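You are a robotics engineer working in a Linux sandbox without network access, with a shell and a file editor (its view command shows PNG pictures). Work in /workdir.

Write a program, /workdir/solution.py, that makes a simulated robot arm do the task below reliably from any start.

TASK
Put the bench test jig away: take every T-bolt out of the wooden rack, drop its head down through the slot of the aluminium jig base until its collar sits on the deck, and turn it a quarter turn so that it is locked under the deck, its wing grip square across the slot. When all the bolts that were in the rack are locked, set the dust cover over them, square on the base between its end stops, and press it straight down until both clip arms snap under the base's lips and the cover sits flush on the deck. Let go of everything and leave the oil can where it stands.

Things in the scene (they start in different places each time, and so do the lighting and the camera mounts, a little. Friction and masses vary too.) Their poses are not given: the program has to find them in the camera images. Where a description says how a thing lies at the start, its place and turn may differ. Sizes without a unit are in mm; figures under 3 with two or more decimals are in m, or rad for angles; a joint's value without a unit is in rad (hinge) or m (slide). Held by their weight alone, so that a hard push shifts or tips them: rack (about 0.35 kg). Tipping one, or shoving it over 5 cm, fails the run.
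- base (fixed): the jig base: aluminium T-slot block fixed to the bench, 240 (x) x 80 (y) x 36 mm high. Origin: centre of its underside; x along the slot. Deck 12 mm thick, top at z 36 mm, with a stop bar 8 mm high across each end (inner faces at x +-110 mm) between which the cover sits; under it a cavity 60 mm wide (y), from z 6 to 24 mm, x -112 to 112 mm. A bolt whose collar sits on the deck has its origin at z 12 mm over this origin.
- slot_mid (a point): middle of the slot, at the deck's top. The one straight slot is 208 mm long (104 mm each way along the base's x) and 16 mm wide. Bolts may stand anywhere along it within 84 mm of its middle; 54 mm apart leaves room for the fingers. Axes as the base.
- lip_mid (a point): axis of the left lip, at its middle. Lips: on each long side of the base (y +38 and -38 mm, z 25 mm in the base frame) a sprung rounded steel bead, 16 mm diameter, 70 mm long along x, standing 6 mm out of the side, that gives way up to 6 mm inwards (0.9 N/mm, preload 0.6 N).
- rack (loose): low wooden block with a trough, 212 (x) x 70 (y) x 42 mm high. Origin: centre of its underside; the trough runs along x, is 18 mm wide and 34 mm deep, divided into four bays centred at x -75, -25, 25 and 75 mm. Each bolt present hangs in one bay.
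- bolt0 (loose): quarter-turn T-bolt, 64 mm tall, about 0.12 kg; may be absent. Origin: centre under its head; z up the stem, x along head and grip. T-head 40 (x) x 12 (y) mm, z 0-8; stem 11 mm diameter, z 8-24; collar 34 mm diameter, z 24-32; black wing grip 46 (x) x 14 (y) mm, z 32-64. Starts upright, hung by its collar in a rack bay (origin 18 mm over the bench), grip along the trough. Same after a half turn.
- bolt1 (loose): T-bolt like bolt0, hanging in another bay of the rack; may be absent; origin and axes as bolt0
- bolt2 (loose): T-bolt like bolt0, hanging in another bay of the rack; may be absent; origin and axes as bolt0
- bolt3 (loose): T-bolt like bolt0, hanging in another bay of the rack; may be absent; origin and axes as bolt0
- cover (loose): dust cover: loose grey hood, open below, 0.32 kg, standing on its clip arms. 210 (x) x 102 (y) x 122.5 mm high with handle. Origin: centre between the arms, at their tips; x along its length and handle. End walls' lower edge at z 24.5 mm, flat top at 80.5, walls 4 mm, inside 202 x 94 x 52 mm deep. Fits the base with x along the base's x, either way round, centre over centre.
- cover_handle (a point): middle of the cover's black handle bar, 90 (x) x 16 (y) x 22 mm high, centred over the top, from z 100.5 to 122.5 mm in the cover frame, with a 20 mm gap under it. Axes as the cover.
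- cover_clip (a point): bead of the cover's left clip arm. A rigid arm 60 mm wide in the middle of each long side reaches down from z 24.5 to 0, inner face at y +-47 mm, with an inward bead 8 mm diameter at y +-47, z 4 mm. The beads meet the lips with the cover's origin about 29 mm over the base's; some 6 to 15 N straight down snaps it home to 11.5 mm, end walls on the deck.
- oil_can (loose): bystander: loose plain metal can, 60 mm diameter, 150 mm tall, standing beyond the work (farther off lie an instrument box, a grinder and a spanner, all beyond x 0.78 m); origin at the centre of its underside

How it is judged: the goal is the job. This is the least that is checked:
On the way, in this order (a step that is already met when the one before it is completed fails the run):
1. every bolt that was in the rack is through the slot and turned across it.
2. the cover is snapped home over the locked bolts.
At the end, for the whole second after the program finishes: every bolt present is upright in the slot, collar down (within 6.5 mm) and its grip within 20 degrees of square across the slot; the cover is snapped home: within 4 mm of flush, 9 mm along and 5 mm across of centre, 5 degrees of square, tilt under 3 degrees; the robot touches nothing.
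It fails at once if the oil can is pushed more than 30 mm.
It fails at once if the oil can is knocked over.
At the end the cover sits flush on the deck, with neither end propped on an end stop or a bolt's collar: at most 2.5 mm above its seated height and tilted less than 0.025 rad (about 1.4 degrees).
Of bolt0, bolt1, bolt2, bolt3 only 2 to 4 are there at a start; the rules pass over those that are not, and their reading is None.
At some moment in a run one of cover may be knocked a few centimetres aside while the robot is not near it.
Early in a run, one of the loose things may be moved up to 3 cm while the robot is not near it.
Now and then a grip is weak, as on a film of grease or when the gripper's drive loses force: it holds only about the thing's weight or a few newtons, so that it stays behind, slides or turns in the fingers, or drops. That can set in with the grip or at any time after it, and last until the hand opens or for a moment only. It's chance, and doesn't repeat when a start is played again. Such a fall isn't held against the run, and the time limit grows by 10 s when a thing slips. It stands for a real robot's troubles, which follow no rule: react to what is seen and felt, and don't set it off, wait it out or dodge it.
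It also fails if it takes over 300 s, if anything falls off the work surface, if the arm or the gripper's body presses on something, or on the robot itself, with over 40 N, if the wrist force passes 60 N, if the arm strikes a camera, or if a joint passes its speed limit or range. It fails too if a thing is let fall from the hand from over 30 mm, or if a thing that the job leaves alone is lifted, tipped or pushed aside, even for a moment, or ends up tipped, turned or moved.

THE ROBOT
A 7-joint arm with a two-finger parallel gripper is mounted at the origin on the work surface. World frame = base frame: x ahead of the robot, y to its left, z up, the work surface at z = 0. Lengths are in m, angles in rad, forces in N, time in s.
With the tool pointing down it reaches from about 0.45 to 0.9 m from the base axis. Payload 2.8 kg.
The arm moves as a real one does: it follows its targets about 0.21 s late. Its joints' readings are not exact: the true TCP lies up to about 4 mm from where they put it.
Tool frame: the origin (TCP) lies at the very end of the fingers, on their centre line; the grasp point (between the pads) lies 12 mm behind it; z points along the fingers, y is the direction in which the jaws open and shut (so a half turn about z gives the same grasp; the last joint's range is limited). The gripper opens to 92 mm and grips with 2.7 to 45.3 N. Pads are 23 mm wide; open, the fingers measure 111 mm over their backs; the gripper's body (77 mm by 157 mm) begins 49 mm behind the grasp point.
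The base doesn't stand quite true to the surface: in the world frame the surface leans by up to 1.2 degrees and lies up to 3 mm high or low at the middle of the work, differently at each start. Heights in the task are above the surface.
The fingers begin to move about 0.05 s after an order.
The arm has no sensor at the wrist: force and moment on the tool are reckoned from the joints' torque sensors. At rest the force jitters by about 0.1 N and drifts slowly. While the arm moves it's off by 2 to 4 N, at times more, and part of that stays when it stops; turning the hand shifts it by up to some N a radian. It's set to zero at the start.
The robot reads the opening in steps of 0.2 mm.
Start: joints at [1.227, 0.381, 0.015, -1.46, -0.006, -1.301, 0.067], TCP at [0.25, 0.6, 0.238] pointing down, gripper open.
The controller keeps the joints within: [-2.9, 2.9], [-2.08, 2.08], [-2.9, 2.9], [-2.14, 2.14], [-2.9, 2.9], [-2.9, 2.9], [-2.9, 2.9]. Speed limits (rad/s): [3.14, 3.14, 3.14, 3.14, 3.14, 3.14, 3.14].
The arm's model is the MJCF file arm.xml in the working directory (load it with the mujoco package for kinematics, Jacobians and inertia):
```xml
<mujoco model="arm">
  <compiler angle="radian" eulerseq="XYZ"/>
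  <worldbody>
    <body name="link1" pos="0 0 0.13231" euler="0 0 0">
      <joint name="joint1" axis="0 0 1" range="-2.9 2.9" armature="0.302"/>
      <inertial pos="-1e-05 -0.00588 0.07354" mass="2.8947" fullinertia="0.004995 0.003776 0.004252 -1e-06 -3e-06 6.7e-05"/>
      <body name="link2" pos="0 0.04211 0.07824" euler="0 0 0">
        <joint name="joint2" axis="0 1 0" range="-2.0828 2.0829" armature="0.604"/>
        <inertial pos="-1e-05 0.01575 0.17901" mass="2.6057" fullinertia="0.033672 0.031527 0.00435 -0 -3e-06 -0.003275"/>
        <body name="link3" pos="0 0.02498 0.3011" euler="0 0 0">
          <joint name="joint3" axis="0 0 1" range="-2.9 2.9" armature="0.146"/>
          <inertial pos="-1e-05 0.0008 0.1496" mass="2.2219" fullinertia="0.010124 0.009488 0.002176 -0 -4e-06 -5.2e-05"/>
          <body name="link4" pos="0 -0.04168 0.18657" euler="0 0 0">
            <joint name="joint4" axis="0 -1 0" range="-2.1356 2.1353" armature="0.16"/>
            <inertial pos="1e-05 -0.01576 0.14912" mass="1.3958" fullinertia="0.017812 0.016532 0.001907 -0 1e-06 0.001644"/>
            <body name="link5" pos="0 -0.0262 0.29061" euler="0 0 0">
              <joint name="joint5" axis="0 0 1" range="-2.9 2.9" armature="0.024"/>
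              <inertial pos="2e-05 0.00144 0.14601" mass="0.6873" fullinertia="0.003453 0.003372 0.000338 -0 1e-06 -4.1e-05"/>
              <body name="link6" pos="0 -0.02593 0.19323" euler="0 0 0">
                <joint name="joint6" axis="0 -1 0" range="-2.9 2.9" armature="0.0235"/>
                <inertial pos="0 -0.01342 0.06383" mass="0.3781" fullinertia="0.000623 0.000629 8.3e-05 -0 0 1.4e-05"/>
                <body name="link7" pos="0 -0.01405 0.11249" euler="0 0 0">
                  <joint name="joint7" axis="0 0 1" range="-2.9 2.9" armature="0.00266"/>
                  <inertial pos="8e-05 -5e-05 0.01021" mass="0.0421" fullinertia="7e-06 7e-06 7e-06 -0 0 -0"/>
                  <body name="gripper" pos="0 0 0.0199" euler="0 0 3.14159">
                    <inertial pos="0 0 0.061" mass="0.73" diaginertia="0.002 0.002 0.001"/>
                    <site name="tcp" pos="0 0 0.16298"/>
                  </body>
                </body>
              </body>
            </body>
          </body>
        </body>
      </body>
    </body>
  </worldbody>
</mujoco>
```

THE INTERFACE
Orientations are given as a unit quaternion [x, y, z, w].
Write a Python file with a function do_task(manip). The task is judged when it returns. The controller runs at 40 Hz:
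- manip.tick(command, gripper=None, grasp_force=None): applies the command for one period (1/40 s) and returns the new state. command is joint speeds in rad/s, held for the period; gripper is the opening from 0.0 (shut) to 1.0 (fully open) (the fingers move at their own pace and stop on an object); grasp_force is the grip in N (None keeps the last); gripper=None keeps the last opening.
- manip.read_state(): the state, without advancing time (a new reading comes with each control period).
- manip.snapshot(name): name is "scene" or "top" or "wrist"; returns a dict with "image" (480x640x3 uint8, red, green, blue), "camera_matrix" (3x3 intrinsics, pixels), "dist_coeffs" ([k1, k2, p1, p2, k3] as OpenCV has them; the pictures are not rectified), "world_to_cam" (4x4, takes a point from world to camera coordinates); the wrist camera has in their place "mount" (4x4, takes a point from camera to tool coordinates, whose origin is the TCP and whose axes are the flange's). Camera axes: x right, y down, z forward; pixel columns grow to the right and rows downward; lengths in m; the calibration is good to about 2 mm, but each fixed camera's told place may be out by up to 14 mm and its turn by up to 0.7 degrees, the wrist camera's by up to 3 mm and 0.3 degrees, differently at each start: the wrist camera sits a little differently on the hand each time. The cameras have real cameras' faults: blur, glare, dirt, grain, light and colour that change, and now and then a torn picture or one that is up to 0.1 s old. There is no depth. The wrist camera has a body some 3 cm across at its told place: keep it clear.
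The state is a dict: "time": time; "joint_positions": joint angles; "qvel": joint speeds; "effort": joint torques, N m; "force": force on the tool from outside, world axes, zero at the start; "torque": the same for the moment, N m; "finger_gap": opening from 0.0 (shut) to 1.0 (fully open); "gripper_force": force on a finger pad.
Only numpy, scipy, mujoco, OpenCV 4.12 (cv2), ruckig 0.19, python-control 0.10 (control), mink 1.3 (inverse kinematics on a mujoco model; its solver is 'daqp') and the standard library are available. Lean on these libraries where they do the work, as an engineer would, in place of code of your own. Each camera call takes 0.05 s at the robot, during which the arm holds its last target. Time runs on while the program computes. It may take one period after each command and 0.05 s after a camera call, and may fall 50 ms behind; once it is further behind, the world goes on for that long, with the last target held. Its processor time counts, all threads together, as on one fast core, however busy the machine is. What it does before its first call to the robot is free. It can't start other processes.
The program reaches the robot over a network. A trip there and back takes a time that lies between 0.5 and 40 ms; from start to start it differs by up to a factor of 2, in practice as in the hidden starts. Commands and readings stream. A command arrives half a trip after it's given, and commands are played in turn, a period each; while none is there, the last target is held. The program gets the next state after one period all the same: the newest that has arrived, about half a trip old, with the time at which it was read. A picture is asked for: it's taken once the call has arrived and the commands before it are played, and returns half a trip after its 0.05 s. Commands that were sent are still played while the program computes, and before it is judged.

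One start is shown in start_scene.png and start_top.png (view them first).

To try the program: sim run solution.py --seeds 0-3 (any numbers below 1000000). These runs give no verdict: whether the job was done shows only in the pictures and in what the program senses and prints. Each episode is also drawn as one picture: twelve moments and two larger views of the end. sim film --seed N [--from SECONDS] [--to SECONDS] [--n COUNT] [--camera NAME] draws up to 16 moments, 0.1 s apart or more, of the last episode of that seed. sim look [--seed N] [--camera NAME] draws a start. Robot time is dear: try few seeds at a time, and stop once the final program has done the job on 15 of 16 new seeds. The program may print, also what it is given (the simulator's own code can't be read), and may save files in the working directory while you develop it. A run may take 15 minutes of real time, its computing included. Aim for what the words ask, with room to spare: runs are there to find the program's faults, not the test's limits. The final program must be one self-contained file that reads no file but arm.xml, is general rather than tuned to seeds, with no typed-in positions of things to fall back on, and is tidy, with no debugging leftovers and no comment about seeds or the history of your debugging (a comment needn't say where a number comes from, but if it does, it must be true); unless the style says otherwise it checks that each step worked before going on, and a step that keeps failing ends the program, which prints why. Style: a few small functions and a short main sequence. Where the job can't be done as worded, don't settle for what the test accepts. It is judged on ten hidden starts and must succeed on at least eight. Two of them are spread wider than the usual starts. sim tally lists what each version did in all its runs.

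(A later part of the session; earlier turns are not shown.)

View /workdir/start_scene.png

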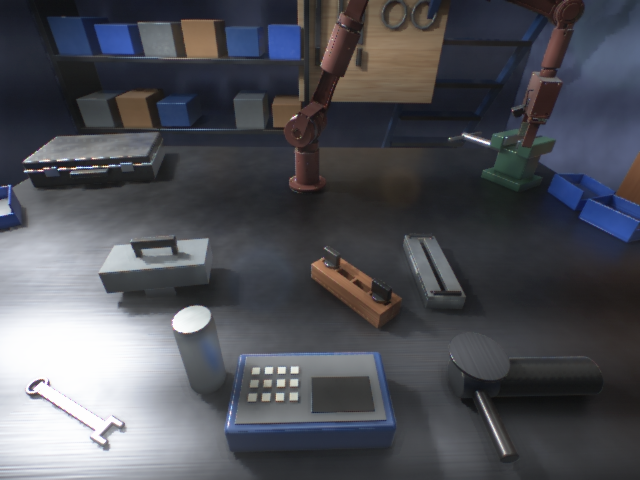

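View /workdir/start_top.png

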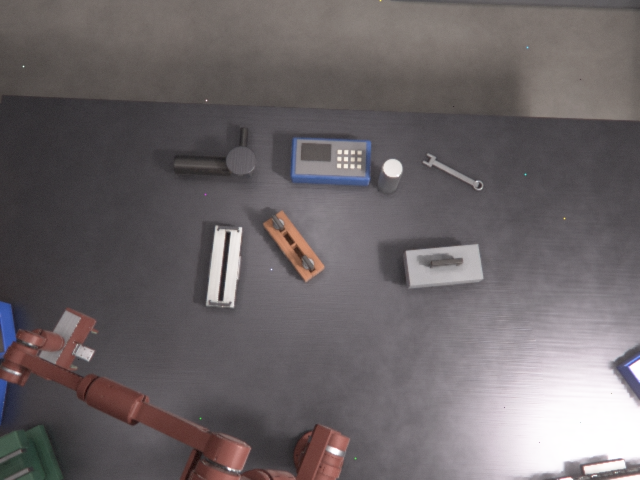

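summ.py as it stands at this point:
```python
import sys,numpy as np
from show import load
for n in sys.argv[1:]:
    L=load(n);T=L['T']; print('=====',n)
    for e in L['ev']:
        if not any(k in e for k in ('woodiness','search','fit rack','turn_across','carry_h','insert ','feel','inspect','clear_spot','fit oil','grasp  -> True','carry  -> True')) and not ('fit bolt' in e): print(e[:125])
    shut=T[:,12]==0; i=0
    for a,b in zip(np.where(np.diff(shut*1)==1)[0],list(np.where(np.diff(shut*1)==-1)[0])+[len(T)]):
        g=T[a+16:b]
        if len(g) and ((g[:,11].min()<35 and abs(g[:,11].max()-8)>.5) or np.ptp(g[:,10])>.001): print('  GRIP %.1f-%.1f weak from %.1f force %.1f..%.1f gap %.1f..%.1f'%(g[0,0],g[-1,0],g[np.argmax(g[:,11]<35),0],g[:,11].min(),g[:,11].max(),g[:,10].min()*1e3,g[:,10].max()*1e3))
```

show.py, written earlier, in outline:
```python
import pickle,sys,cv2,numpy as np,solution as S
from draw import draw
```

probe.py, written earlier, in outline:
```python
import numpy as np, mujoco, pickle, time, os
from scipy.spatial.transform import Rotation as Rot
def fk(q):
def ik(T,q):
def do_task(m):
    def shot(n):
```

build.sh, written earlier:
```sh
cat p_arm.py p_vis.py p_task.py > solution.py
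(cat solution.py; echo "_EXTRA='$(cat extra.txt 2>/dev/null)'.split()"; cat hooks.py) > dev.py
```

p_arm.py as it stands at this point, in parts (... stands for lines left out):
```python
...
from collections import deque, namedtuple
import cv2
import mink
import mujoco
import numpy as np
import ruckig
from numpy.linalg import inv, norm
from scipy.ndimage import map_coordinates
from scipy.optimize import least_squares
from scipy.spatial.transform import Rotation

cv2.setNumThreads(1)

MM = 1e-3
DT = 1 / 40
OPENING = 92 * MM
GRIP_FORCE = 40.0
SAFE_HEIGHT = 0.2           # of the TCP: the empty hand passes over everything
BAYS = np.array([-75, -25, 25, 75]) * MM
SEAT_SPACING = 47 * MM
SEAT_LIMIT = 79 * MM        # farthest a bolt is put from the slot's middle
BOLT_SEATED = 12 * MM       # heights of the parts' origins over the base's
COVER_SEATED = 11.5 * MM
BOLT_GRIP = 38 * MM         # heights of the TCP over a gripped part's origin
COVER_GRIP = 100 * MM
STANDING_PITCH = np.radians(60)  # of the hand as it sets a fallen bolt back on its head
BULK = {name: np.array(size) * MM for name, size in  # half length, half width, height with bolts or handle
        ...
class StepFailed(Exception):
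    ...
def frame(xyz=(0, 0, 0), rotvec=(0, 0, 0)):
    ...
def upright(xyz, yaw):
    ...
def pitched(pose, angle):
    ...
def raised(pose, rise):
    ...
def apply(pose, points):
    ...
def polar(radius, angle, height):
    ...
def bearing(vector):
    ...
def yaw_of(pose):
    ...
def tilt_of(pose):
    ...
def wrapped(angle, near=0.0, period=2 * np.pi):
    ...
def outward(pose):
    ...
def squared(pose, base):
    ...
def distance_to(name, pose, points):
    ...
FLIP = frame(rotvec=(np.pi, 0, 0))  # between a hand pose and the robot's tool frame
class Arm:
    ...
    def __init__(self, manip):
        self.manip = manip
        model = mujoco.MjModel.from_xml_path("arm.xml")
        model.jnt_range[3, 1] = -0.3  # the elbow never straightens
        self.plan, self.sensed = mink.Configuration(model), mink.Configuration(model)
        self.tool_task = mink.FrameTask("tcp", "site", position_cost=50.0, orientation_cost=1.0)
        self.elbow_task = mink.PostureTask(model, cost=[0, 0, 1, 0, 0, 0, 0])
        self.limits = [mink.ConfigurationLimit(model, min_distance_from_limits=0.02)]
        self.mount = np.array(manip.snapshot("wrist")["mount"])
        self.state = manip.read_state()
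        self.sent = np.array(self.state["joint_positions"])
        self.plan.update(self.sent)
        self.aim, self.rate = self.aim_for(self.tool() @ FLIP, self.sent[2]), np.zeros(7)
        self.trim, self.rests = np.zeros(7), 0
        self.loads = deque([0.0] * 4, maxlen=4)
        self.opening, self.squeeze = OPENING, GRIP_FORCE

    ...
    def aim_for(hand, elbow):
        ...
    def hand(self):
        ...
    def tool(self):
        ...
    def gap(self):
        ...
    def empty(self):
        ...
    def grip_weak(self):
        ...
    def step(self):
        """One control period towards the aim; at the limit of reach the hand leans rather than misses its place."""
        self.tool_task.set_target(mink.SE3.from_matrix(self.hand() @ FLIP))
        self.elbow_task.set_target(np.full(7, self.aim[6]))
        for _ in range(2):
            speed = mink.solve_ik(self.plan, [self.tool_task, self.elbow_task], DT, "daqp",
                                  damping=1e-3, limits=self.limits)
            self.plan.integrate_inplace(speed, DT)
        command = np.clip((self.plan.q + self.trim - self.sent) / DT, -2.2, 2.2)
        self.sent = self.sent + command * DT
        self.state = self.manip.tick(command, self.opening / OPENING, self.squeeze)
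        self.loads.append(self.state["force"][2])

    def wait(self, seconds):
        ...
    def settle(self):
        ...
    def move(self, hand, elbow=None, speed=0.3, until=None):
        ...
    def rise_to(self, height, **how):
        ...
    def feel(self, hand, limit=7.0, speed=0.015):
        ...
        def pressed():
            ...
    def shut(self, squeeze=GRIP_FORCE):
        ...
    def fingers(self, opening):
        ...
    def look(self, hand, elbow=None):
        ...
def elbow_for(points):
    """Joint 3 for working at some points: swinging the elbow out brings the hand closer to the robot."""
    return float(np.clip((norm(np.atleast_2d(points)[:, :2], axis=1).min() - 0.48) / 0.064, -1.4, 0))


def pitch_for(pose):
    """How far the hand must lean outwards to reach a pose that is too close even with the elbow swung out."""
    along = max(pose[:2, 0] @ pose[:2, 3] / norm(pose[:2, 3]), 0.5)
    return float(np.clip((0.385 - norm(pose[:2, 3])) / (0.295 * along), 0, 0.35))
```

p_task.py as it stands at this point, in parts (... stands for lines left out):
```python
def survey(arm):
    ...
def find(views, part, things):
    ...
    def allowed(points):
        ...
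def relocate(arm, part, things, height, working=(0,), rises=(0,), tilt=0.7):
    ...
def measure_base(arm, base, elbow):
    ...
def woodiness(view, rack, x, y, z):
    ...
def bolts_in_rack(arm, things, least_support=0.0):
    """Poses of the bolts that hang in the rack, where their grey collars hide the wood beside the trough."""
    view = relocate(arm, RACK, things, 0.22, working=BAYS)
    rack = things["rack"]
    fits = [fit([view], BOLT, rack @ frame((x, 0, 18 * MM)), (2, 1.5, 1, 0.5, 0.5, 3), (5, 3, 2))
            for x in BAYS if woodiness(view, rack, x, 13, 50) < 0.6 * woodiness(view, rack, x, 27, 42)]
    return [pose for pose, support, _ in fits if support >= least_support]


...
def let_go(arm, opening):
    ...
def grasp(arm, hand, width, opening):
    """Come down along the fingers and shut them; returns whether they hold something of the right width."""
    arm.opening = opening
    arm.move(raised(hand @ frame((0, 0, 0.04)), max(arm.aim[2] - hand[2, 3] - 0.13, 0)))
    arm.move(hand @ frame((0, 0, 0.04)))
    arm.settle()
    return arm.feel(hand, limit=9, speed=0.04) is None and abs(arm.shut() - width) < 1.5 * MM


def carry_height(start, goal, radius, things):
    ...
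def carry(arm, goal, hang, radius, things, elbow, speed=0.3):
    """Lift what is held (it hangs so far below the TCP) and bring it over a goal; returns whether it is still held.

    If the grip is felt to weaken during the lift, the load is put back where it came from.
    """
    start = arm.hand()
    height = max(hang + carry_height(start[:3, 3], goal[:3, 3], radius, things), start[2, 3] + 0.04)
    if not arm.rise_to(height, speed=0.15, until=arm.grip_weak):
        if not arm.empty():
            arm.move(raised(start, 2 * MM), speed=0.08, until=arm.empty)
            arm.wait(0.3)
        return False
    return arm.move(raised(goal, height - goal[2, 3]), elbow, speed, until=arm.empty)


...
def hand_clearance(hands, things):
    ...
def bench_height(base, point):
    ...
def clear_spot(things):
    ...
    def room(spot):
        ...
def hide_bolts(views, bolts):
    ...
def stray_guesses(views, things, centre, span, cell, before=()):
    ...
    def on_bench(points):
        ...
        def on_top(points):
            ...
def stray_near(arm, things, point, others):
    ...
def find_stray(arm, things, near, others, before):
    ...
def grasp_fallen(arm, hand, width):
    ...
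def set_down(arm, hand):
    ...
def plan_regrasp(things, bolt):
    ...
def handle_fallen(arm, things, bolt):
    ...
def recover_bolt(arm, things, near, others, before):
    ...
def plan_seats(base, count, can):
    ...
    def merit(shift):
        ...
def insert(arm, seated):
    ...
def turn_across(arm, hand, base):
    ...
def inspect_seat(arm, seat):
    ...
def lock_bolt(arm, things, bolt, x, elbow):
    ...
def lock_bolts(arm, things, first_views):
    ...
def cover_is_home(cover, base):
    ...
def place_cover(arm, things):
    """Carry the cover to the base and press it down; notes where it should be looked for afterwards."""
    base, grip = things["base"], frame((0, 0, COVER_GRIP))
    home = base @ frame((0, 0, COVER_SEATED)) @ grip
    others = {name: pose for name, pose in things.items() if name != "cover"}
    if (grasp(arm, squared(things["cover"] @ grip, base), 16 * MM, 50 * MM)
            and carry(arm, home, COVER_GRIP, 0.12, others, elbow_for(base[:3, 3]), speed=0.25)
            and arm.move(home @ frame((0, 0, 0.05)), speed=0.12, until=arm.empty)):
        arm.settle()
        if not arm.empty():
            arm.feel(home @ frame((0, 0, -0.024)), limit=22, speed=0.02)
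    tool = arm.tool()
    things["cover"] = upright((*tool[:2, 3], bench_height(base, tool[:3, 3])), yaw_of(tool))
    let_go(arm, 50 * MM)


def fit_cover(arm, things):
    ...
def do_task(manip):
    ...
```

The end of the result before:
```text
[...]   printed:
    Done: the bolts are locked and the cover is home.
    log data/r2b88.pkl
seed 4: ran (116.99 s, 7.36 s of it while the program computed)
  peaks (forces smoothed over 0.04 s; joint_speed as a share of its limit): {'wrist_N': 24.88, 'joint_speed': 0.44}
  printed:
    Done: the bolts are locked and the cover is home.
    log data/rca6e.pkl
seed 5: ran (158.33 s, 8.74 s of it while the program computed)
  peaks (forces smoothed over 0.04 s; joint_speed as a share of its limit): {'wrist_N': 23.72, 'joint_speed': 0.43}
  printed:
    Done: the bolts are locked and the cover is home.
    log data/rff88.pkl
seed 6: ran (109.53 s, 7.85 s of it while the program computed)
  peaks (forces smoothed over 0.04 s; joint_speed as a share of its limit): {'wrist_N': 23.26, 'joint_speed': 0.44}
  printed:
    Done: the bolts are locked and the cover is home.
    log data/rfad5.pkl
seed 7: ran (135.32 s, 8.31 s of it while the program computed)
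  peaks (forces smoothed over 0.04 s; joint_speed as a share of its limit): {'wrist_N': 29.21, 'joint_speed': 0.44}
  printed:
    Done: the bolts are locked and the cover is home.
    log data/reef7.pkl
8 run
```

```bash
cd /workdir; python summ.py 9ed5 a217 3e1a 2b88 ca6e ff88 fad5 eef7 | grep -v -e "\[0, 1, 2\]"| cut -c1-100; cat > ends.py <<'E'
import cv2,sys,numpy as np
ims=[cv2.resize(cv2.imread(f)[675:],None,fx=.8,fy=.8,interpolation=cv2.INTER_AREA) for f in sys.argv[1:]]
while len(ims)%2: ims.append(ims[0]*0)
cv2.imwrite('m.png',np.vstack([np.hstack(ims[i:i+2]) for i in range(0,len(ims),2)]))
E
python ends.py $(ls -t pics/film* | head -8 | sort -V)
```

View /workdir/m.png

```text
===== 9ed5
  14.3 plan_seats  -> [-0.0705 -0.0235  0.0235  0.0705]
  25.5    fit base [4, 5, 6, 7] (621.1 209.0 5.0 | -0.1 -0.4 yaw -19.4) sup 0.95 d (0.8 0.3 -2.4 | -
  51.1 lock_bolt  -> [(554.6 232.5 14.0 | 0.0 -0.4 yaw 70.9) -0.0001]
  76.0 lock_bolt  -> [(598.8 217.4 14.8 | 0.4 -0.2 yaw 70.8) 0.0001]
 100.7 lock_bolt  -> [(643.0 201.4 14.4 | 0.1 -0.1 yaw 70.8) 0.0006]
 125.6 lock_bolt  -> [(687.6 186.6 14.5 | 0.1 -0.3 yaw 70.7) 0.0002]
 128.9    fit cover [16] (524.2 -27.3 2.9 | -0.4 -0.2 yaw 13.5) sup 0.92 d (-0.9 0.2 -3.6 | -0.5 -0.
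 130.9    fit cover [17] (524.2 -27.5 2.8 | -0.2 -0.6 yaw 13.5) sup 0.97 d (-0.0 -0.2 -3.7 | -0.4 -0
 146.4    fit cover [18] (623.2 209.2 16.4 | -0.1 -0.5 yaw -19.3) sup 0.96 d (-0.2 0.9 3.3 | 0.1 -0.
 146.4    fit cover [18] (623.3 209.2 16.4 | -0.1 -0.5 yaw -19.3) sup 0.96 d (-8.1 0.8 -23.7 | 0.1 -
 146.4    fit cover [18] (623.3 209.2 16.5 | -0.1 -0.4 yaw -19.3) sup 0.96 d (-19.9 4.6 -48.6 | 0.0 
 146.4 cover_is_home  -> True
===== a217
  14.2 plan_seats  -> [-0.047  0.     0.047]
  26.2    fit base [4, 5, 6, 7] (523.8 -229.3 -3.8 | 0.6 -0.1 yaw 18.1) sup 0.94 d (1.7 -2.2 -1.6 | 
  51.2 lock_bolt  -> [(481.9 -243.8 9.3 | 0.6 0.0 yaw -72.0) 0.0031]
  76.3 lock_bolt  -> [(525.5 -228.2 9.8 | 0.4 0.1 yaw -71.9) -0.0024]
 100.8 lock_bolt  -> [(570.7 -215.1 11.1 | 0.7 0.0 yaw -72.4) 0.0034]
 104.5    fit cover [14] (612.4 34.4 -2.7 | 1.7 0.1 yaw -71.5) sup 0.91 d (-0.6 -2.9 -0.0 | 0.5 1.6 
 106.5    fit cover [15] (613.3 35.5 -2.6 | 1.0 -0.3 yaw -71.4) sup 0.97 d (-1.6 -1.2 0.1 | 0.6 0.9 
 123.3    fit cover [16] (525.0 -230.4 10.4 | 1.1 0.2 yaw 18.1) sup 0.97 d (0.9 0.1 4.6 | 1.1 -0.1 y
 123.3    fit cover [16] (525.0 -230.4 10.4 | 1.1 0.2 yaw 18.1) sup 0.97 d (-1.5 0.9 -22.3 | 1.1 -0.
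 123.3    fit cover [16] (525.2 -230.4 10.5 | 1.0 0.2 yaw 18.1) sup 0.97 d (-21.1 4.7 -47.3 | 1.0 -0
 123.3 cover_is_home  -> True
  GRIP 59.8-68.3 weak from 61.9 force 18.8..40.0 gap 14.0..14.0
===== 3e1a
  14.4 plan_seats  -> [-0.0179  0.0291]
  26.2    fit base [4, 5, 6, 7] (480.2 -103.5 -4.5 | -0.0 -0.3 yaw -16.6) sup 0.93 d (1.2 0.8 -0.9 |
  49.3 lock_bolt  -> [(462.5 -98.6 6.1 | 0.2 -0.5 yaw 73.7) 0.0008]
  72.2 lock_bolt  -> [(507.8 -111.2 5.4 | 0.3 -0.4 yaw 73.5) 0.0007]
  75.3    fit cover [12] (598.7 234.8 0.3 | -0.1 -0.2 yaw -11.4) sup 0.95 d (0.6 0.1 -1.7 | -0.0 -0.
  77.7    fit cover [13] (598.9 235.3 0.3 | 0.0 -0.6 yaw -11.4) sup 1.00 d (0.1 0.6 -1.7 | 0.1 -0.6 
  93.7    fit cover [14] (482.2 -103.6 6.6 | 0.2 -0.7 yaw -16.8) sup 0.99 d (-0.3 1.3 2.5 | 0.3 -0.6
  93.7    fit cover [14] (482.2 -103.6 6.6 | 0.2 -0.7 yaw -16.8) sup 0.99 d (-8.2 1.5 -24.5 | 0.4 -0
  93.7    fit cover [14] (482.3 -103.6 6.7 | 0.1 -0.7 yaw -16.8) sup 0.99 d (-22.5 -3.0 -49.4 | 0.3 
  93.7 cover_is_home  -> True
===== 2b88
  14.5 plan_seats  -> [-0.047  0.     0.047]
  26.5    fit base [4, 5, 6, 7] (598.3 -385.5 -5.3 | -1.2 -0.4 yaw 3.3) sup 0.92 d (-0.5 0.0 2.2 | -
  52.5 lock_bolt  -> [(551.2 -388.6 3.7 | -0.6 0.2 yaw -87.0) 0.0003]
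  78.6 lock_bolt  -> [(597.8 -386.6 4.8 | -0.4 0.3 yaw -86.5) 0.0002]
 104.7 lock_bolt  -> [(645.0 -383.9 7.2 | -0.5 0.2 yaw -86.5) -0.0004]
 108.0    fit cover [14] (465.6 -17.5 -5.1 | -0.6 -0.4 yaw 52.5) sup 0.98 d (0.7 0.7 -2.8 | -0.7 0.3
 110.3    fit cover [15] (465.8 -17.9 -5.6 | -0.9 -0.4 yaw 52.5) sup 0.98 d (-0.1 -0.5 -3.3 | -0.8 0
 127.4    fit cover [16] (599.6 -386.2 6.9 | -1.1 -0.4 yaw 3.3) sup 0.93 d (2.0 1.4 4.1 | -1.1 -0.4 
 127.4    fit cover [16] (599.6 -386.3 7.0 | -1.1 -0.4 yaw 3.3) sup 0.96 d (-5.4 1.8 -22.8 | -1.1 -0
 127.4    fit cover [16] (599.6 -386.3 7.0 | -1.1 -0.4 yaw 3.3) sup 0.96 d (2.0 1.5 -47.8 | -1.1 -0.
 127.4 cover_is_home  -> True
===== ca6e
  13.5 plan_seats  -> [-0.047  0.     0.047]
  24.7    fit base [4, 5, 6, 7] (527.9 114.2 -1.0 | 0.6 0.3 yaw -16.7) sup 0.97 d (-0.5 -0.5 0.2 | 0
  48.8 lock_bolt  -> [(482.9 128.5 9.4 | 0.8 -0.2 yaw 73.5) -0.0000]
  72.5 lock_bolt  -> [(528.1 114.6 10.0 | 0.8 0.4 yaw 73.5) 0.0004]
  96.2 lock_bolt  -> [(573.0 101.5 9.5 | 0.9 0.3 yaw 73.7) 0.0003]
  98.9    fit cover [14] (539.9 343.8 -2.4 | 0.5 0.3 yaw 20.2) sup 0.98 d (-0.6 -0.8 0.1 | 0.6 0.1 y
 114.2    fit cover [15] (530.6 114.7 10.2 | 0.7 0.4 yaw -16.6) sup 0.97 d (-1.0 -0.7 3.1 | 0.5 0.6 
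 114.2    fit cover [15] (530.6 114.7 10.2 | 0.7 0.4 yaw -16.6) sup 0.97 d (-8.9 -0.5 -23.9 | 0.5 0.
 114.2    fit cover [15] (530.7 114.6 10.3 | 0.6 0.4 yaw -16.6) sup 0.97 d (-20.6 3.6 -48.8 | 0.5 0.
 114.2 cover_is_home  -> True
  GRIP 103.9-111.0 weak from 104.0 force 33.4..40.0 gap 15.9..15.9
===== ff88
  14.4 plan_seats  -> [-0.0705 -0.0235  0.0235  0.0705]
  25.7    fit base [4, 5, 6, 7] (605.2 218.6 -0.6 | 0.1 -0.8 yaw -8.7) sup 0.96 d (-3.0 -0.0 0.7 | -
  48.3 lock_bolt  -> [(536.0 230.2 10.0 | 0.3 -0.6 yaw 81.3) -0.0039]
  56.6 carry  -> False
  58.4 lock_bolt  -> [None [0.5166 0.0939 0.0541]]
  65.1 carry  -> False
  66.8 lock_bolt  -> [None [0.5157 0.0944 0.0548]]
  87.1 lock_bolt  -> [(582.4 222.9 11.1 | 0.3 -0.7 yaw 81.1) 0.0004]
 109.2 lock_bolt  -> [(628.2 215.2 10.7 | 0.5 -0.5 yaw 81.2) 0.0009]
 131.1 lock_bolt  -> [(675.2 208.8 10.2 | 0.2 -0.6 yaw 81.3) 0.0005]
 135.3    fit cover [18] (568.4 -372.6 -11.1 | -0.1 -0.6 yaw -10.6) sup 0.99 d (0.3 0.9 -0.7 | 0.0 -
 137.3    fit cover [19] (568.6 -371.9 -10.9 | 0.1 -0.7 yaw -10.6) sup 0.98 d (0.1 0.7 -0.4 | 0.2 -0
 155.6    fit cover [20] (607.1 218.9 10.7 | 0.2 -0.7 yaw -8.7) sup 0.98 d (-1.0 1.1 3.0 | 0.3 -0.7 
 155.6    fit cover [20] (607.1 218.9 10.7 | 0.2 -0.8 yaw -8.7) sup 0.98 d (-8.4 0.1 -24.0 | 0.3 -0.
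 155.6    fit cover [20] (642.7 202.3 85.4 | -4.1 -0.7 yaw -9.4) sup 0.64 d (17.5 -0.4 25.6 | -3.9 -
 155.6 cover_is_home  -> True
  GRIP 56.1-56.6 weak from 56.1 force 7.8..11.4 gap 14.0..14.0
  GRIP 64.4-65.0 weak from 64.5 force 7.8..40.0 gap 14.0..14.0
===== fad5
  14.8 plan_seats  -> [-0.0235  0.0235]
  26.0    fit base [4, 5, 6, 7] (548.7 362.5 4.2 | 1.0 -0.1 yaw -5.1) sup 0.96 d (-0.8 0.5 -1.6 | 0.
  50.5 lock_bolt  -> [(525.5 364.3 14.3 | 1.0 0.6 yaw 85.1) 0.0000]
  59.6 carry  -> False
  61.3 lock_bolt  -> [None [ 0.577  -0.1275  0.0588]]
  82.8 lock_bolt  -> [(572.1 359.7 13.9 | 1.1 0.5 yaw 85.0) 0.0009]
  87.0    fit cover [13] (507.6 -250.7 2.9 | 1.0 -0.4 yaw -18.8) sup 0.99 d (-0.7 -0.7 0.7 | 1.1 -0.
  88.9    fit cover [14] (507.4 -251.1 2.9 | 1.0 -0.1 yaw -18.8) sup 1.00 d (-2.4 -1.2 0.7 | 0.9 0.3
 106.8    fit cover [15] (550.4 363.2 15.6 | 1.2 0.1 yaw -5.2) sup 0.99 d (0.3 0.3 3.4 | 1.2 0.2 yaw
 106.8    fit cover [15] (550.5 363.2 15.6 | 1.1 0.1 yaw -5.2) sup 0.99 d (-7.1 -0.2 -23.5 | 1.1 0.2
 106.8    fit cover [15] (550.6 363.2 15.8 | 1.0 0.1 yaw -5.2) sup 0.99 d (-21.8 -3.9 -48.4 | 1.0 0.
 106.8 cover_is_home  -> True
  GRIP 59.1-59.6 weak from 59.1 force 3.3..16.9 gap 14.0..14.0
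===== eef7
  14.4 plan_seats  -> [-0.047  0.     0.047]
  25.8    fit base [4, 5, 6, 7] (447.5 300.2 4.1 | -0.4 -0.6 yaw -10.9) sup 0.96 d (0.8 0.1 -1.0 | 0
  35.6 carry  -> False
  37.3 lock_bolt  -> [None [ 0.3886 -0.2948  0.0504]]
  60.0 lock_bolt  -> [(401.3 309.2 13.4 | 0.1 -0.3 yaw 79.3) -0.0002]
  85.5 lock_bolt  -> [(447.0 300.1 15.4 | 0.0 -0.3 yaw 79.3) 0.0002]
 111.0 lock_bolt  -> [(493.7 291.8 15.7 | 0.1 -0.4 yaw 79.2) -0.0001]
 114.4    fit cover [15] (436.7 112.9 0.5 | 0.3 -0.9 yaw -42.7) sup 1.00 d (-2.6 0.8 -1.7 | 0.8 -0.4
 117.0    fit cover [16] (437.0 112.7 0.5 | -0.1 -0.8 yaw -42.7) sup 1.00 d (-1.3 1.9 -1.7 | 0.4 -0.
 132.4    fit cover [17] (450.4 300.1 15.4 | -0.2 -0.7 yaw -10.8) sup 1.00 d (0.5 0.3 3.3 | -0.1 -0.
 132.4    fit cover [17] (450.4 300.1 15.4 | -0.3 -0.7 yaw -10.8) sup 0.99 d (-7.3 1.2 -23.6 | -0.1 
 132.4    fit cover [17] (450.5 300.1 15.5 | -0.3 -0.7 yaw -10.8) sup 1.00 d (-20.4 4.2 -48.6 | -0.2
 132.4 cover_is_home  -> True
  GRIP 35.1-35.6 weak from 35.1 force 4.4..12.7 gap 14.0..14.0
```

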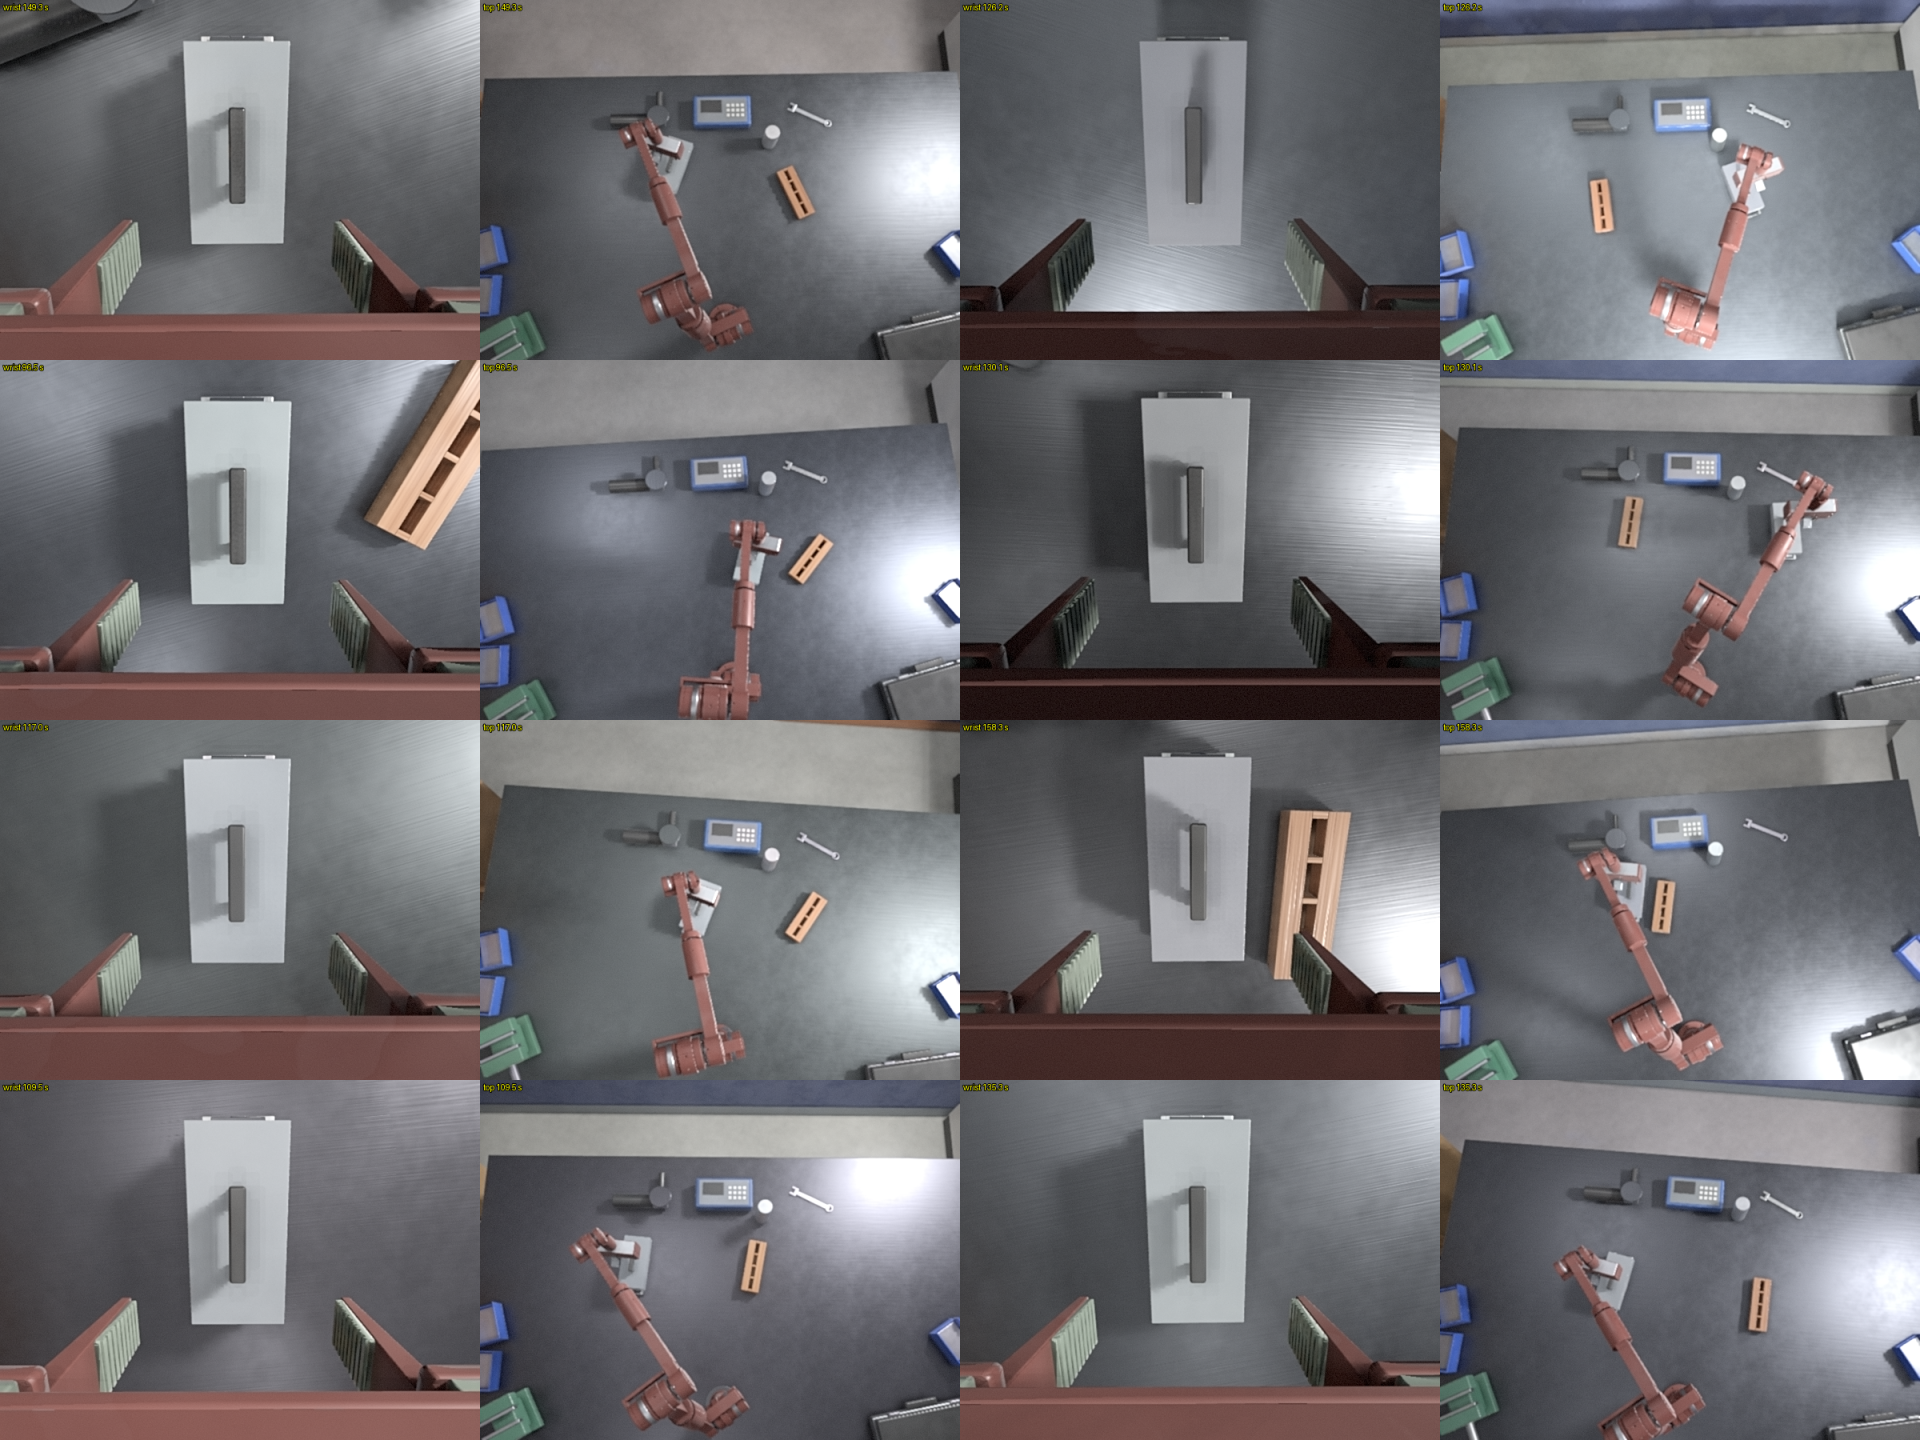

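```bash
cd /workdir; cat > marg.py <<'E'
from show import *
from probe import fk
import re
for n in sys.argv[1:]:
    L=load(n);T=L['T']; can=[p for I,nm,p,s in L['fits'] if nm=='oil can'][0]; sup=[s for I,nm,p,s in L['fits'] if nm=='oil can'][0]
    best=9
    P=S.apply(can,[(0,0,z) for z in (.1,.125,.15)])
    for r in T[::2]:
        if r[6]>.12: continue
        l=S.apply(np.linalg.inv(fk(r[13:20])),P); l=l[l[:,2]<-.055]
        if len(l): best=min(best,np.linalg.norm(np.maximum(np.abs(l[:,:2])-(.0385,.0785),0),axis=1).min()-.03)
    f=np.convolve(T[:,9],np.ones(4)/4)[:len(T)]; v=np.diff(T[:,3],append=0)*40
    slow=(v<-.002)&(v>-.045); noise=[]
    for a,b in zip(np.where(np.diff(slow*1)==1)[0],np.where(np.diff(slow*1)==-1)[0]):
        if b-a>35 and T[a,3]<.11: noise.append((f[a:b-12]-f[a]).max())
    b=np.where((T[:,12]==0))[0][-1]; seg=T[b-130:b]; k=np.argmin(abs(seg[:,6]-seg[-1,6]-.007))
    mins={}
    for I,nm,p,s in L['fits']:
        if nm!='cover' or s>.7: mins[nm]=min(mins.get(nm,1),s)
    w=[float(e.split()[-1]) for e in L['ev'] if 'woodiness' in e]; ra=np.array(w[::2])/w[1::2]
    print(n,'can',can[:2,3].round(3),'clear %.0f'%(best*1e3),'noise %.1f'%max(noise),'drift',((seg[k,4:6]-seg[k,1:3])*1e3).round(1),((seg[-14,4:6]-seg[-14,1:3])*1e3).round(1),{k:round(float(v),2) for k,v in mins.items()},'wood %.2f %.2f'%(ra[ra<.6].max(),ra[ra>.6].min(initial=9)))
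E
python marg.py 9ed5 a217 3e1a 2b88 ca6e ff88 fad5 eef7 4077 2cd4 c297 8855
cat > dry2.py <<'E'
exec(open('dry.py').read().split('for b in')[0])
S.inspect_seat=lambda arm,seat:(arm.rise_to(.13),arm.move(seat@frame((-.05,0,.16))),seat@upright((0,0,0),np.pi/2))[2]
S.Arm.empty=lambda s:False; S.Arm.gap=lambda s:.014
for rack,base in [((.40,.05,.5),(.41,-.2,.4)),((.55,.3,0),(.40,0,-.4)),((.70,.45,.6),(.7,-.45,-.5)),((.4,-.45,.7),(.4,.45,-.6))]:
    m=Fake();a=Arm(m); R=outward(upright((*rack[:2],0),rack[2]));B=outward(upright((*base[:2],0),base[2])); things=dict(base=B,rack=R)
    seats=plan_seats(B,4,frame((.75,-.15,0))); el=elbow_for(apply(B,np.outer(seats,(1,0,0))))
    for turn,h in ((np.pi / 2, 0.21), (-np.pi / 2, 0.21), (0, 0.21), (0, 0.12)): a.move(B@upright((0,0,h),turn),el,.45)
    print('cal',np.abs(m.Q).max(0),m.E)
    for bay,x in ((BAYS[0],seats[0]),(BAYS[-1],seats[-1])):
        a.rise_to(.2);a.move(R@frame((-.012,0,.22)),elbow_for(apply(R,np.outer(BAYS,(1,0,0)))),.45); m.Q=[];m.V=[];m.E=0
        lock_bolt(a,things,R@frame((bay,0,.018)),x,el); print(rack,base,round(x,3),np.abs(m.Q).max(0),np.abs(m.V).max().round(2),'lean %.1f'%m.E)
E
python dry2.py
```

```text
9ed5 can [ 0.731 -0.195] clear 99 noise 2.6 drift [-0.1 -0.2] [1.7 0.3] {'base': 0.76, 'cover': 0.81, 'rack': 0.96, 'oil can': 0.64, 'bolt': 0.86} wood 0.14 0.67
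a217 can [ 0.727 -0.139] clear 56 noise 3.3 drift [0.5 0.4] [ 1.3 -1.2] {'base': 0.94, 'cover': 0.79, 'rack': 0.92, 'oil can': 0.77, 'bolt': 0.91} wood -0.09 0.92
3e1a can [ 0.781 -0.197] clear 170 noise 1.3 drift [-0.1 -0.2] [ 0.9 -0.7] {'base': 0.86, 'cover': 0.93, 'rack': 0.91, 'oil can': 0.86, 'bolt': 0.89} wood 0.19 0.98
2b88 can [ 0.762 -0.181] clear 117 noise 3.2 drift [-0.4 -0.1] [ 1.  -1.3] {'base': 0.86, 'cover': 0.84, 'rack': 0.97, 'oil can': 0.84, 'bolt': 0.88} wood 0.09 0.92
ca6e can [ 0.752 -0.159] clear 152 noise 3.5 drift [-0.4  0.2] [1.9 0.4] {'base': 0.95, 'cover': 0.97, 'rack': 0.95, 'oil can': 0.97, 'bolt': 0.9} wood 0.02 0.91
ff88 can [ 0.738 -0.14 ] clear 135 noise 2.7 drift [ 0.  -0.3] [1.7 0.4] {'base': 0.95, 'cover': 0.86, 'rack': 0.89, 'oil can': 0.88, 'bolt': 0.81} wood 0.20 0.94
fad5 can [ 0.772 -0.162] clear 128 noise 1.8 drift [ 0.1 -0.3] [1.4 0.4] {'base': 0.95, 'cover': 0.84, 'rack': 0.94, 'oil can': 0.98, 'bolt': 0.87} wood -0.04 0.93
eef7 can [ 0.79 -0.19] clear 237 noise 2.9 drift [-0.4 -0.3] [2.1 0.9] {'base': 0.95, 'cover': 0.97, 'rack': 1.0, 'oil can': 0.99, 'bolt': 0.84} wood -0.42 0.99
4077 can [ 0.794 -0.173] clear 33 noise 2.0 drift [-1.2  3.2] [-0.4  0.2] {'base': 0.89, 'cover': 0.83, 'rack': 0.96, 'oil can': 0.86, 'bolt': 0.35, 'bolt lying flat': 0.33, 'bolt lying on a wing': 0.53} wood 0.11 0.95
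2cd4 can [ 0.806 -0.191] clear 73 noise 3.0 drift [ -6.9 -65.6] [-0.8 -1.7] {'base': 0.93, 'cover': 0.7, 'rack': 0.95, 'oil can': 0.93, 'bolt': 0.32, 'bolt lying flat': 0.32, 'bolt lying on a wing': 0.59} wood -0.00 1.03
c297 can [ 0.768 -0.212] clear 182 noise 2.7 drift [-0.1 -0.9] [ 0.  -0.1] {'base': 0.95, 'cover': 0.71, 'rack': 0.98, 'oil can': 1.0, 'bolt': 0.38, 'bolt lying flat': 0.83, 'bolt lying on a wing': 0.56} wood 0.03 0.97
8855 can [ 0.777 -0.196] clear 73 noise 2.6 drift [ 0.8 -0. ] [-0.5  0. ] {'base': 0.93, 'cover': 0.92, 'rack': 0.96, 'oil can': 1.0, 'bolt': 0.88, 'bolt lying on a wing': 0.89} wood 0.01 1.07
cal [1.23 0.43 0.97 1.93 0.42 1.3  2.5 ] 1.8621186956466216
(0.4, 0.05, 0.5) (0.41, -0.2, 0.4) -0.062 [1.68 1.   1.4  2.1  0.94 1.24 1.33] 1.68 lean 1.9
(0.4, 0.05, 0.5) (0.41, -0.2, 0.4) 0.079 [2.36 1.8  1.4  2.03 1.56 2.21 2.03] 2.02 lean 1.9
cal [1.37 0.73 1.4  2.01 0.81 1.3  1.8 ] 1.8621431195190687
(0.55, 0.3, 0) (0.4, 0, -0.4) -0.062 [1.75 1.05 1.46 2.12 1.1  1.33 1.76] 2.2 lean 25.6
(0.55, 0.3, 0) (0.4, 0, -0.4) 0.079 [2.88 2.06 1.53 2.12 2.88 2.88 1.12] 2.2 lean 115.2
cal [1.23 0.84 0.01 1.46 0.01 1.48 1.59] 1.8621152609306788
(0.7, 0.45, 0.6) (0.7, -0.45, -0.5) -0.07 [0.62 0.76 0.   1.36 0.   1.47 1.55] 1.3 lean 1.9
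(0.7, 0.45, 0.6) (0.7, -0.45, -0.5) 0.07 [0.62 1.08 0.   0.9  0.   1.53 1.55] 1.3 lean 1.9
cal [1.23 0.39 0.03 1.72 0.11 1.3  2.88] 8.445050698174784
(0.4, -0.45, 0.7) (0.4, 0.45, -0.6) -0.07 [1.11 0.48 0.   1.79 0.   1.23 1.71] 1.37 lean 1.9
(0.4, -0.45, 0.7) (0.4, 0.45, -0.6) 0.07 [0.88 0.5  0.   1.75 0.   1.23 1.5 ] 1.37 lean 1.9
```

```bash
cd /workdir; cat > dry3.py <<'E'
exec(open('dry.py').read().split('for b in')[0])
for z in (.05,.13,.28):
  for e in (-.8,-1,-1.1,-1.2,-1.3):
    m=Fake();a=Arm(m); a.elbow_task=mink.PostureTask(a.plan.model,cost=[0,0,20,0,0,0,0]); a.move(frame((.43,0,.25)),-.5);row=[]
    a.move(frame((.40,0,.2)),e)
    for r in (.33,.36,.39,.42,.46,.5,.55,.6):
        a.move(frame((r,0,z)),e,.1); a.tool(); row.append('%.2f:z%.2f l%.0f'%(r,a.sensed.data.xpos[4][2],np.degrees(tilt_of(a.tool()@FLIP))))
    print(z,e,' | '.join(row))
E
python dry3.py
```

```text
0.05 -0.8 0.33:z0.67 l15 | 0.36:z0.67 l9 | 0.39:z0.68 l3 | 0.42:z0.67 l0 | 0.46:z0.65 l0 | 0.50:z0.64 l0 | 0.55:z0.61 l0 | 0.60:z0.59 l0
0.05 -1 0.33:z0.65 l13 | 0.36:z0.66 l7 | 0.39:z0.66 l1 | 0.42:z0.65 l0 | 0.46:z0.62 l0 | 0.50:z0.60 l0 | 0.55:z0.57 l0 | 0.60:z0.54 l0
0.05 -1.1 0.33:z0.64 l12 | 0.36:z0.64 l6 | 0.39:z0.64 l0 | 0.42:z0.62 l0 | 0.46:z0.60 l0 | 0.50:z0.57 l0 | 0.55:z0.54 l0 | 0.60:z0.52 l0
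0.05 -1.2 0.33:z0.61 l11 | 0.36:z0.62 l4 | 0.39:z0.61 l0 | 0.42:z0.59 l0 | 0.46:z0.56 l0 | 0.50:z0.54 l0 | 0.55:z0.51 l0 | 0.60:z0.48 l0
0.05 -1.3 0.33:z0.57 l10 | 0.36:z0.58 l3 | 0.39:z0.57 l0 | 0.42:z0.55 l0 | 0.46:z0.52 l0 | 0.50:z0.49 l0 | 0.55:z0.47 l0 | 0.60:z0.44 l0
0.13 -0.8 0.33:z0.70 l10 | 0.36:z0.70 l4 | 0.39:z0.70 l0 | 0.42:z0.69 l0 | 0.46:z0.68 l0 | 0.50:z0.67 l0 | 0.55:z0.65 l0 | 0.60:z0.62 l0
0.13 -1 0.33:z0.70 l8 | 0.36:z0.70 l2 | 0.39:z0.70 l0 | 0.42:z0.68 l0 | 0.46:z0.67 l0 | 0.50:z0.64 l0 | 0.55:z0.62 l0 | 0.60:z0.59 l0
0.13 -1.1 0.33:z0.70 l8 | 0.36:z0.70 l2 | 0.39:z0.69 l0 | 0.42:z0.68 l0 | 0.46:z0.65 l0 | 0.50:z0.63 l0 | 0.55:z0.59 l0 | 0.60:z0.56 l0
0.13 -1.2 0.33:z0.70 l7 | 0.36:z0.70 l1 | 0.39:z0.68 l0 | 0.42:z0.66 l0 | 0.46:z0.63 l0 | 0.50:z0.60 l0 | 0.55:z0.57 l0 | 0.60:z0.54 l0
0.13 -1.3 0.33:z0.69 l6 | 0.36:z0.69 l0 | 0.39:z0.66 l0 | 0.42:z0.63 l0 | 0.46:z0.60 l0 | 0.50:z0.57 l0 | 0.55:z0.53 l0 | 0.60:z0.50 l0
0.28 -0.8 0.33:z0.63 l0 | 0.36:z0.67 l0 | 0.39:z0.69 l0 | 0.42:z0.70 l0 | 0.46:z0.70 l0 | 0.50:z0.69 l0 | 0.55:z0.68 l0 | 0.60:z0.66 l0
0.28 -1 0.33:z0.63 l7 | 0.36:z0.63 l1 | 0.39:z0.68 l0 | 0.42:z0.70 l0 | 0.46:z0.70 l0 | 0.50:z0.68 l0 | 0.55:z0.66 l0 | 0.60:z0.63 l0
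0.28 -1.1 0.33:z0.68 l25 | 0.36:z0.70 l73 | 0.39:z0.70 l14 | 0.42:z0.70 l10 | 0.46:z0.70 l5 | 0.50:z0.69 l4 | 0.55:z0.68 l9 | 0.60:z0.66 l16
0.28 -1.2 0.33:z0.62 l40 | 0.36:z0.28 l76 | 0.39:z0.26 l75 | 0.42:z0.24 l75 | 0.46:z0.22 l77 | 0.50:z0.21 l79 | 0.55:z0.20 l83 | 0.60:z0.22 l83
0.28 -1.3 0.33:z0.70 l17 | 0.36:z0.70 l68 | 0.39:z0.70 l10 | 0.42:z0.70 l5 | 0.46:z0.69 l0 | 0.50:z0.67 l0 | 0.55:z0.63 l0 | 0.60:z0.60 l0
```

```bash
cd /workdir; python - <<'E'
def sub(s,a,b):
    assert a in s,a
    return s.replace(a,b)
s=open('p_arm.py').read()
s=sub(s,"        self.elbow_task.set_target(np.full(7, self.aim[6]))\n","""        widest = np.interp(self.aim[2], (0.1, 0.28), (ELBOW_OUT, -0.5))  # a high hand folds the arm up if swung more
        self.elbow_task.set_target(np.full(7, max(self.aim[6], widest)))
""")
s=sub(s,"cost=[0, 0, 1, 0, 0, 0, 0]","cost=[0, 0, 5, 0, 0, 0, 0]")
s=sub(s,"/ 0.064, -1.4, 0))","/ 0.064, ELBOW_OUT, 0))")
s=sub(s,"(0.385 - norm","(0.395 - norm")
s=sub(s,"SAFE_HEIGHT =","ELBOW_OUT = -1.2            # joint 3 with the elbow swung right out\nSAFE_HEIGHT =")
open('p_arm.py','w').write(s)
s=open('p_task.py').read()
s=sub(s,'''        if not arm.empty():
            arm.move(raised(start, 2 * MM), speed=0.08, until=arm.empty)
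            arm.wait(0.3)
''','''        if not arm.empty() and arm.move(raised(start, min(arm.aim[2] - start[2, 3], 0.03)), speed=0.15, until=arm.empty):
            arm.feel(raised(start, 2 * MM), speed=0.03)
''')
s=sub(s,"limit=9, speed=0.04","limit=8, speed=0.03")
s=sub(s,'''    arm.move(raised(hand @ frame((0, 0, 0.04)), max(arm.aim[2] - hand[2, 3] - 0.13, 0)))
    arm.move(hand @ frame((0, 0, 0.04)))
''','''    above = hand @ frame((0, 0, 0.036))
    arm.move(raised(above, max(arm.aim[2] - above[2, 3] - 0.09, 0)))
    arm.move(above)
''')
s=sub(s,'''    rack = things["rack"]
    fits = [fit([view], BOLT, rack @ frame((x, 0, 18 * MM)), (2, 1.5, 1, 0.5, 0.5, 3), (5, 3, 2))
            for x in BAYS if woodiness(view, rack, x, 13, 50) < 0.6 * woodiness(view, rack, x, 27, 42)]
    return [pose for pose, support, _ in fits if support >= least_support]
''','''    rack, bolts = things["rack"], []
    for x in BAYS:
        pose, support, _ = fit([view], BOLT, rack @ frame((x, 0, 18 * MM)), (2, 1.5, 1, 0.5, 0.5, 3), (5, 3, 2))
        bare = woodiness(view, rack, x, 13, 50) / max(woodiness(view, rack, x, 27, 42), 0.02)
        if support > max(bare + 0.25, least_support):
            bolts.append(pose)
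    return bolts
''')
open('p_task.py','w').write(s)
E
sh build.sh; python dry2.py; cat > dry3.py <<'E'
exec(open('dry.py').read().split('for b in')[0])
g=np.random.default_rng(0); m=Fake();a=Arm(m); worst=[]
for i in range(150):
    r=g.choice([g.uniform(.33,.45),g.uniform(.33,.9)]); z=g.choice([.05,.12,.2,.22,.28]); b=g.uniform(-.8,.8)
    p=upright(polar(r,b,z),b+g.uniform(-1.5,1.5)); e=elbow_for(polar(r-g.uniform(0,.15),b,0)); m.Q=[];m.V=[];m.E=0; r0=a.aim[0]
    a.rise_to(.2); a.move(raised(p,max(.2-z,0)),e,.45); a.move(p)
    a.tool(); worst.append((m.E,np.abs(m.V).max(),r0,r,z,e,np.degrees(tilt_of(a.tool()@FLIP)),1e3*norm(a.tool()[:3,3]-p[:3,3]),np.max(m.Q,0)[1]))
w=np.array(worst); print(w[np.argsort(-w[:,0])[:12]]); print(w[:,1].max(),(w[:,1]>2.19).mean(),w[:,-1].max())
E
python dry3.py
python - <<'E'
from show import *
import glob
for n in '9ed5 a217 3e1a 2b88 ca6e ff88 fad5 eef7'.split():
    L=load(n); o=[]
    for I,nm,rack,s in L['fits']:
        if nm=='rack' and len(I)==1:
            v=L['V'][I[0]]
            for x in S.BAYS:
                su=S.fit([v],S.BOLT,rack@S.frame((x,0,.018)),(2,1.5,1,.5,.5,3),(5,3,2))[1]; o.append(su-S.woodiness(v,rack,x,13,50)/S.woodiness(v,rack,x,27,42))
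    o=np.array(o); print(n,o[o>.25].min().round(2),o[o<.25].max().round(2))
E
```

```text
cal [1.23 0.43 0.97 1.93 0.42 1.3  2.43] 1.8621177406953806
(0.4, 0.05, 0.5) (0.41, -0.2, 0.4) -0.062 [1.25 0.72 1.2  2.1  0.64 1.19 1.33] 1.36 lean 1.9
(0.4, 0.05, 0.5) (0.41, -0.2, 0.4) 0.079 [1.15 0.85 1.2  1.99 0.92 1.19 1.23] 1.32 lean 1.9
cal [1.23 0.38 1.12 2.04 0.4  1.3  2.12] 1.8621192516805951
(0.55, 0.3, 0) (0.4, 0, -0.4) -0.062 [1.29 0.76 1.2  2.12 0.85 1.27 2.06] 1.62 lean 11.2
(0.55, 0.3, 0) (0.4, 0, -0.4) 0.079 [0.95 0.9  1.2  1.96 0.97 1.24 1.55] 1.3 lean 1.9
cal [1.23 0.84 0.01 1.46 0.01 1.48 1.59] 1.8621150763093344
(0.7, 0.45, 0.6) (0.7, -0.45, -0.5) -0.07 [0.62 0.76 0.   1.36 0.   1.47 1.55] 1.3 lean 1.9
(0.7, 0.45, 0.6) (0.7, -0.45, -0.5) 0.07 [0.62 1.08 0.   0.9  0.   1.53 1.55] 1.3 lean 1.9
cal [1.23 0.39 0.01 1.72 0.11 1.3  2.88] 8.763495156155791
(0.4, -0.45, 0.7) (0.4, 0.45, -0.6) -0.07 [1.11 0.48 0.   1.79 0.   1.23 1.71] 1.37 lean 1.9
(0.4, -0.45, 0.7) (0.4, 0.45, -0.6) 0.07 [0.88 0.5  0.   1.75 0.   1.23 1.5 ] 1.37 lean 1.9
[[10.42  2.2   0.33  0.44  0.28 -1.2   0.    0.    0.7 ]
 [10.42  2.2   0.85  0.33  0.05 -1.2  10.42  0.28  0.93]
 [10.37  2.2   0.33  0.62  0.28  0.    0.    0.    0.69]
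 [10.37  2.2   0.81  0.33  0.05 -1.2  10.37  0.28  0.84]
 [ 8.31  2.2   0.34  0.35  0.28 -1.2   0.    0.    0.68]
 [ 8.31  2.2   0.41  0.34  0.05 -1.2   8.31  0.22  0.68]
 [ 7.49  2.19  0.33  0.66  0.28  0.    0.    0.    0.39]
 [ 7.49  1.22  0.38  0.33  0.12 -1.2   7.49  0.19  0.24]
 [ 7.    2.2   0.35  0.78  0.12  0.    0.    0.    0.73]
 [ 7.    2.2   0.47  0.35  0.05 -1.2   7.    0.18  0.68]
 [ 6.11  2.2   0.35  0.64  0.12  0.    0.    0.    0.67]
 [ 6.11  2.2   0.44  0.35  0.05 -1.2   6.11  0.16  0.67]]
2.2 0.12 1.0268698300690533
9ed5 0.73 -0.09
a217 1.03 -0.41
3e1a 0.65 -0.52
2b88 0.8 -0.32
ca6e 0.9 -0.35
ff88 0.61 -0.37
fad5 0.97 -0.44
eef7 1.34 -0.39
```

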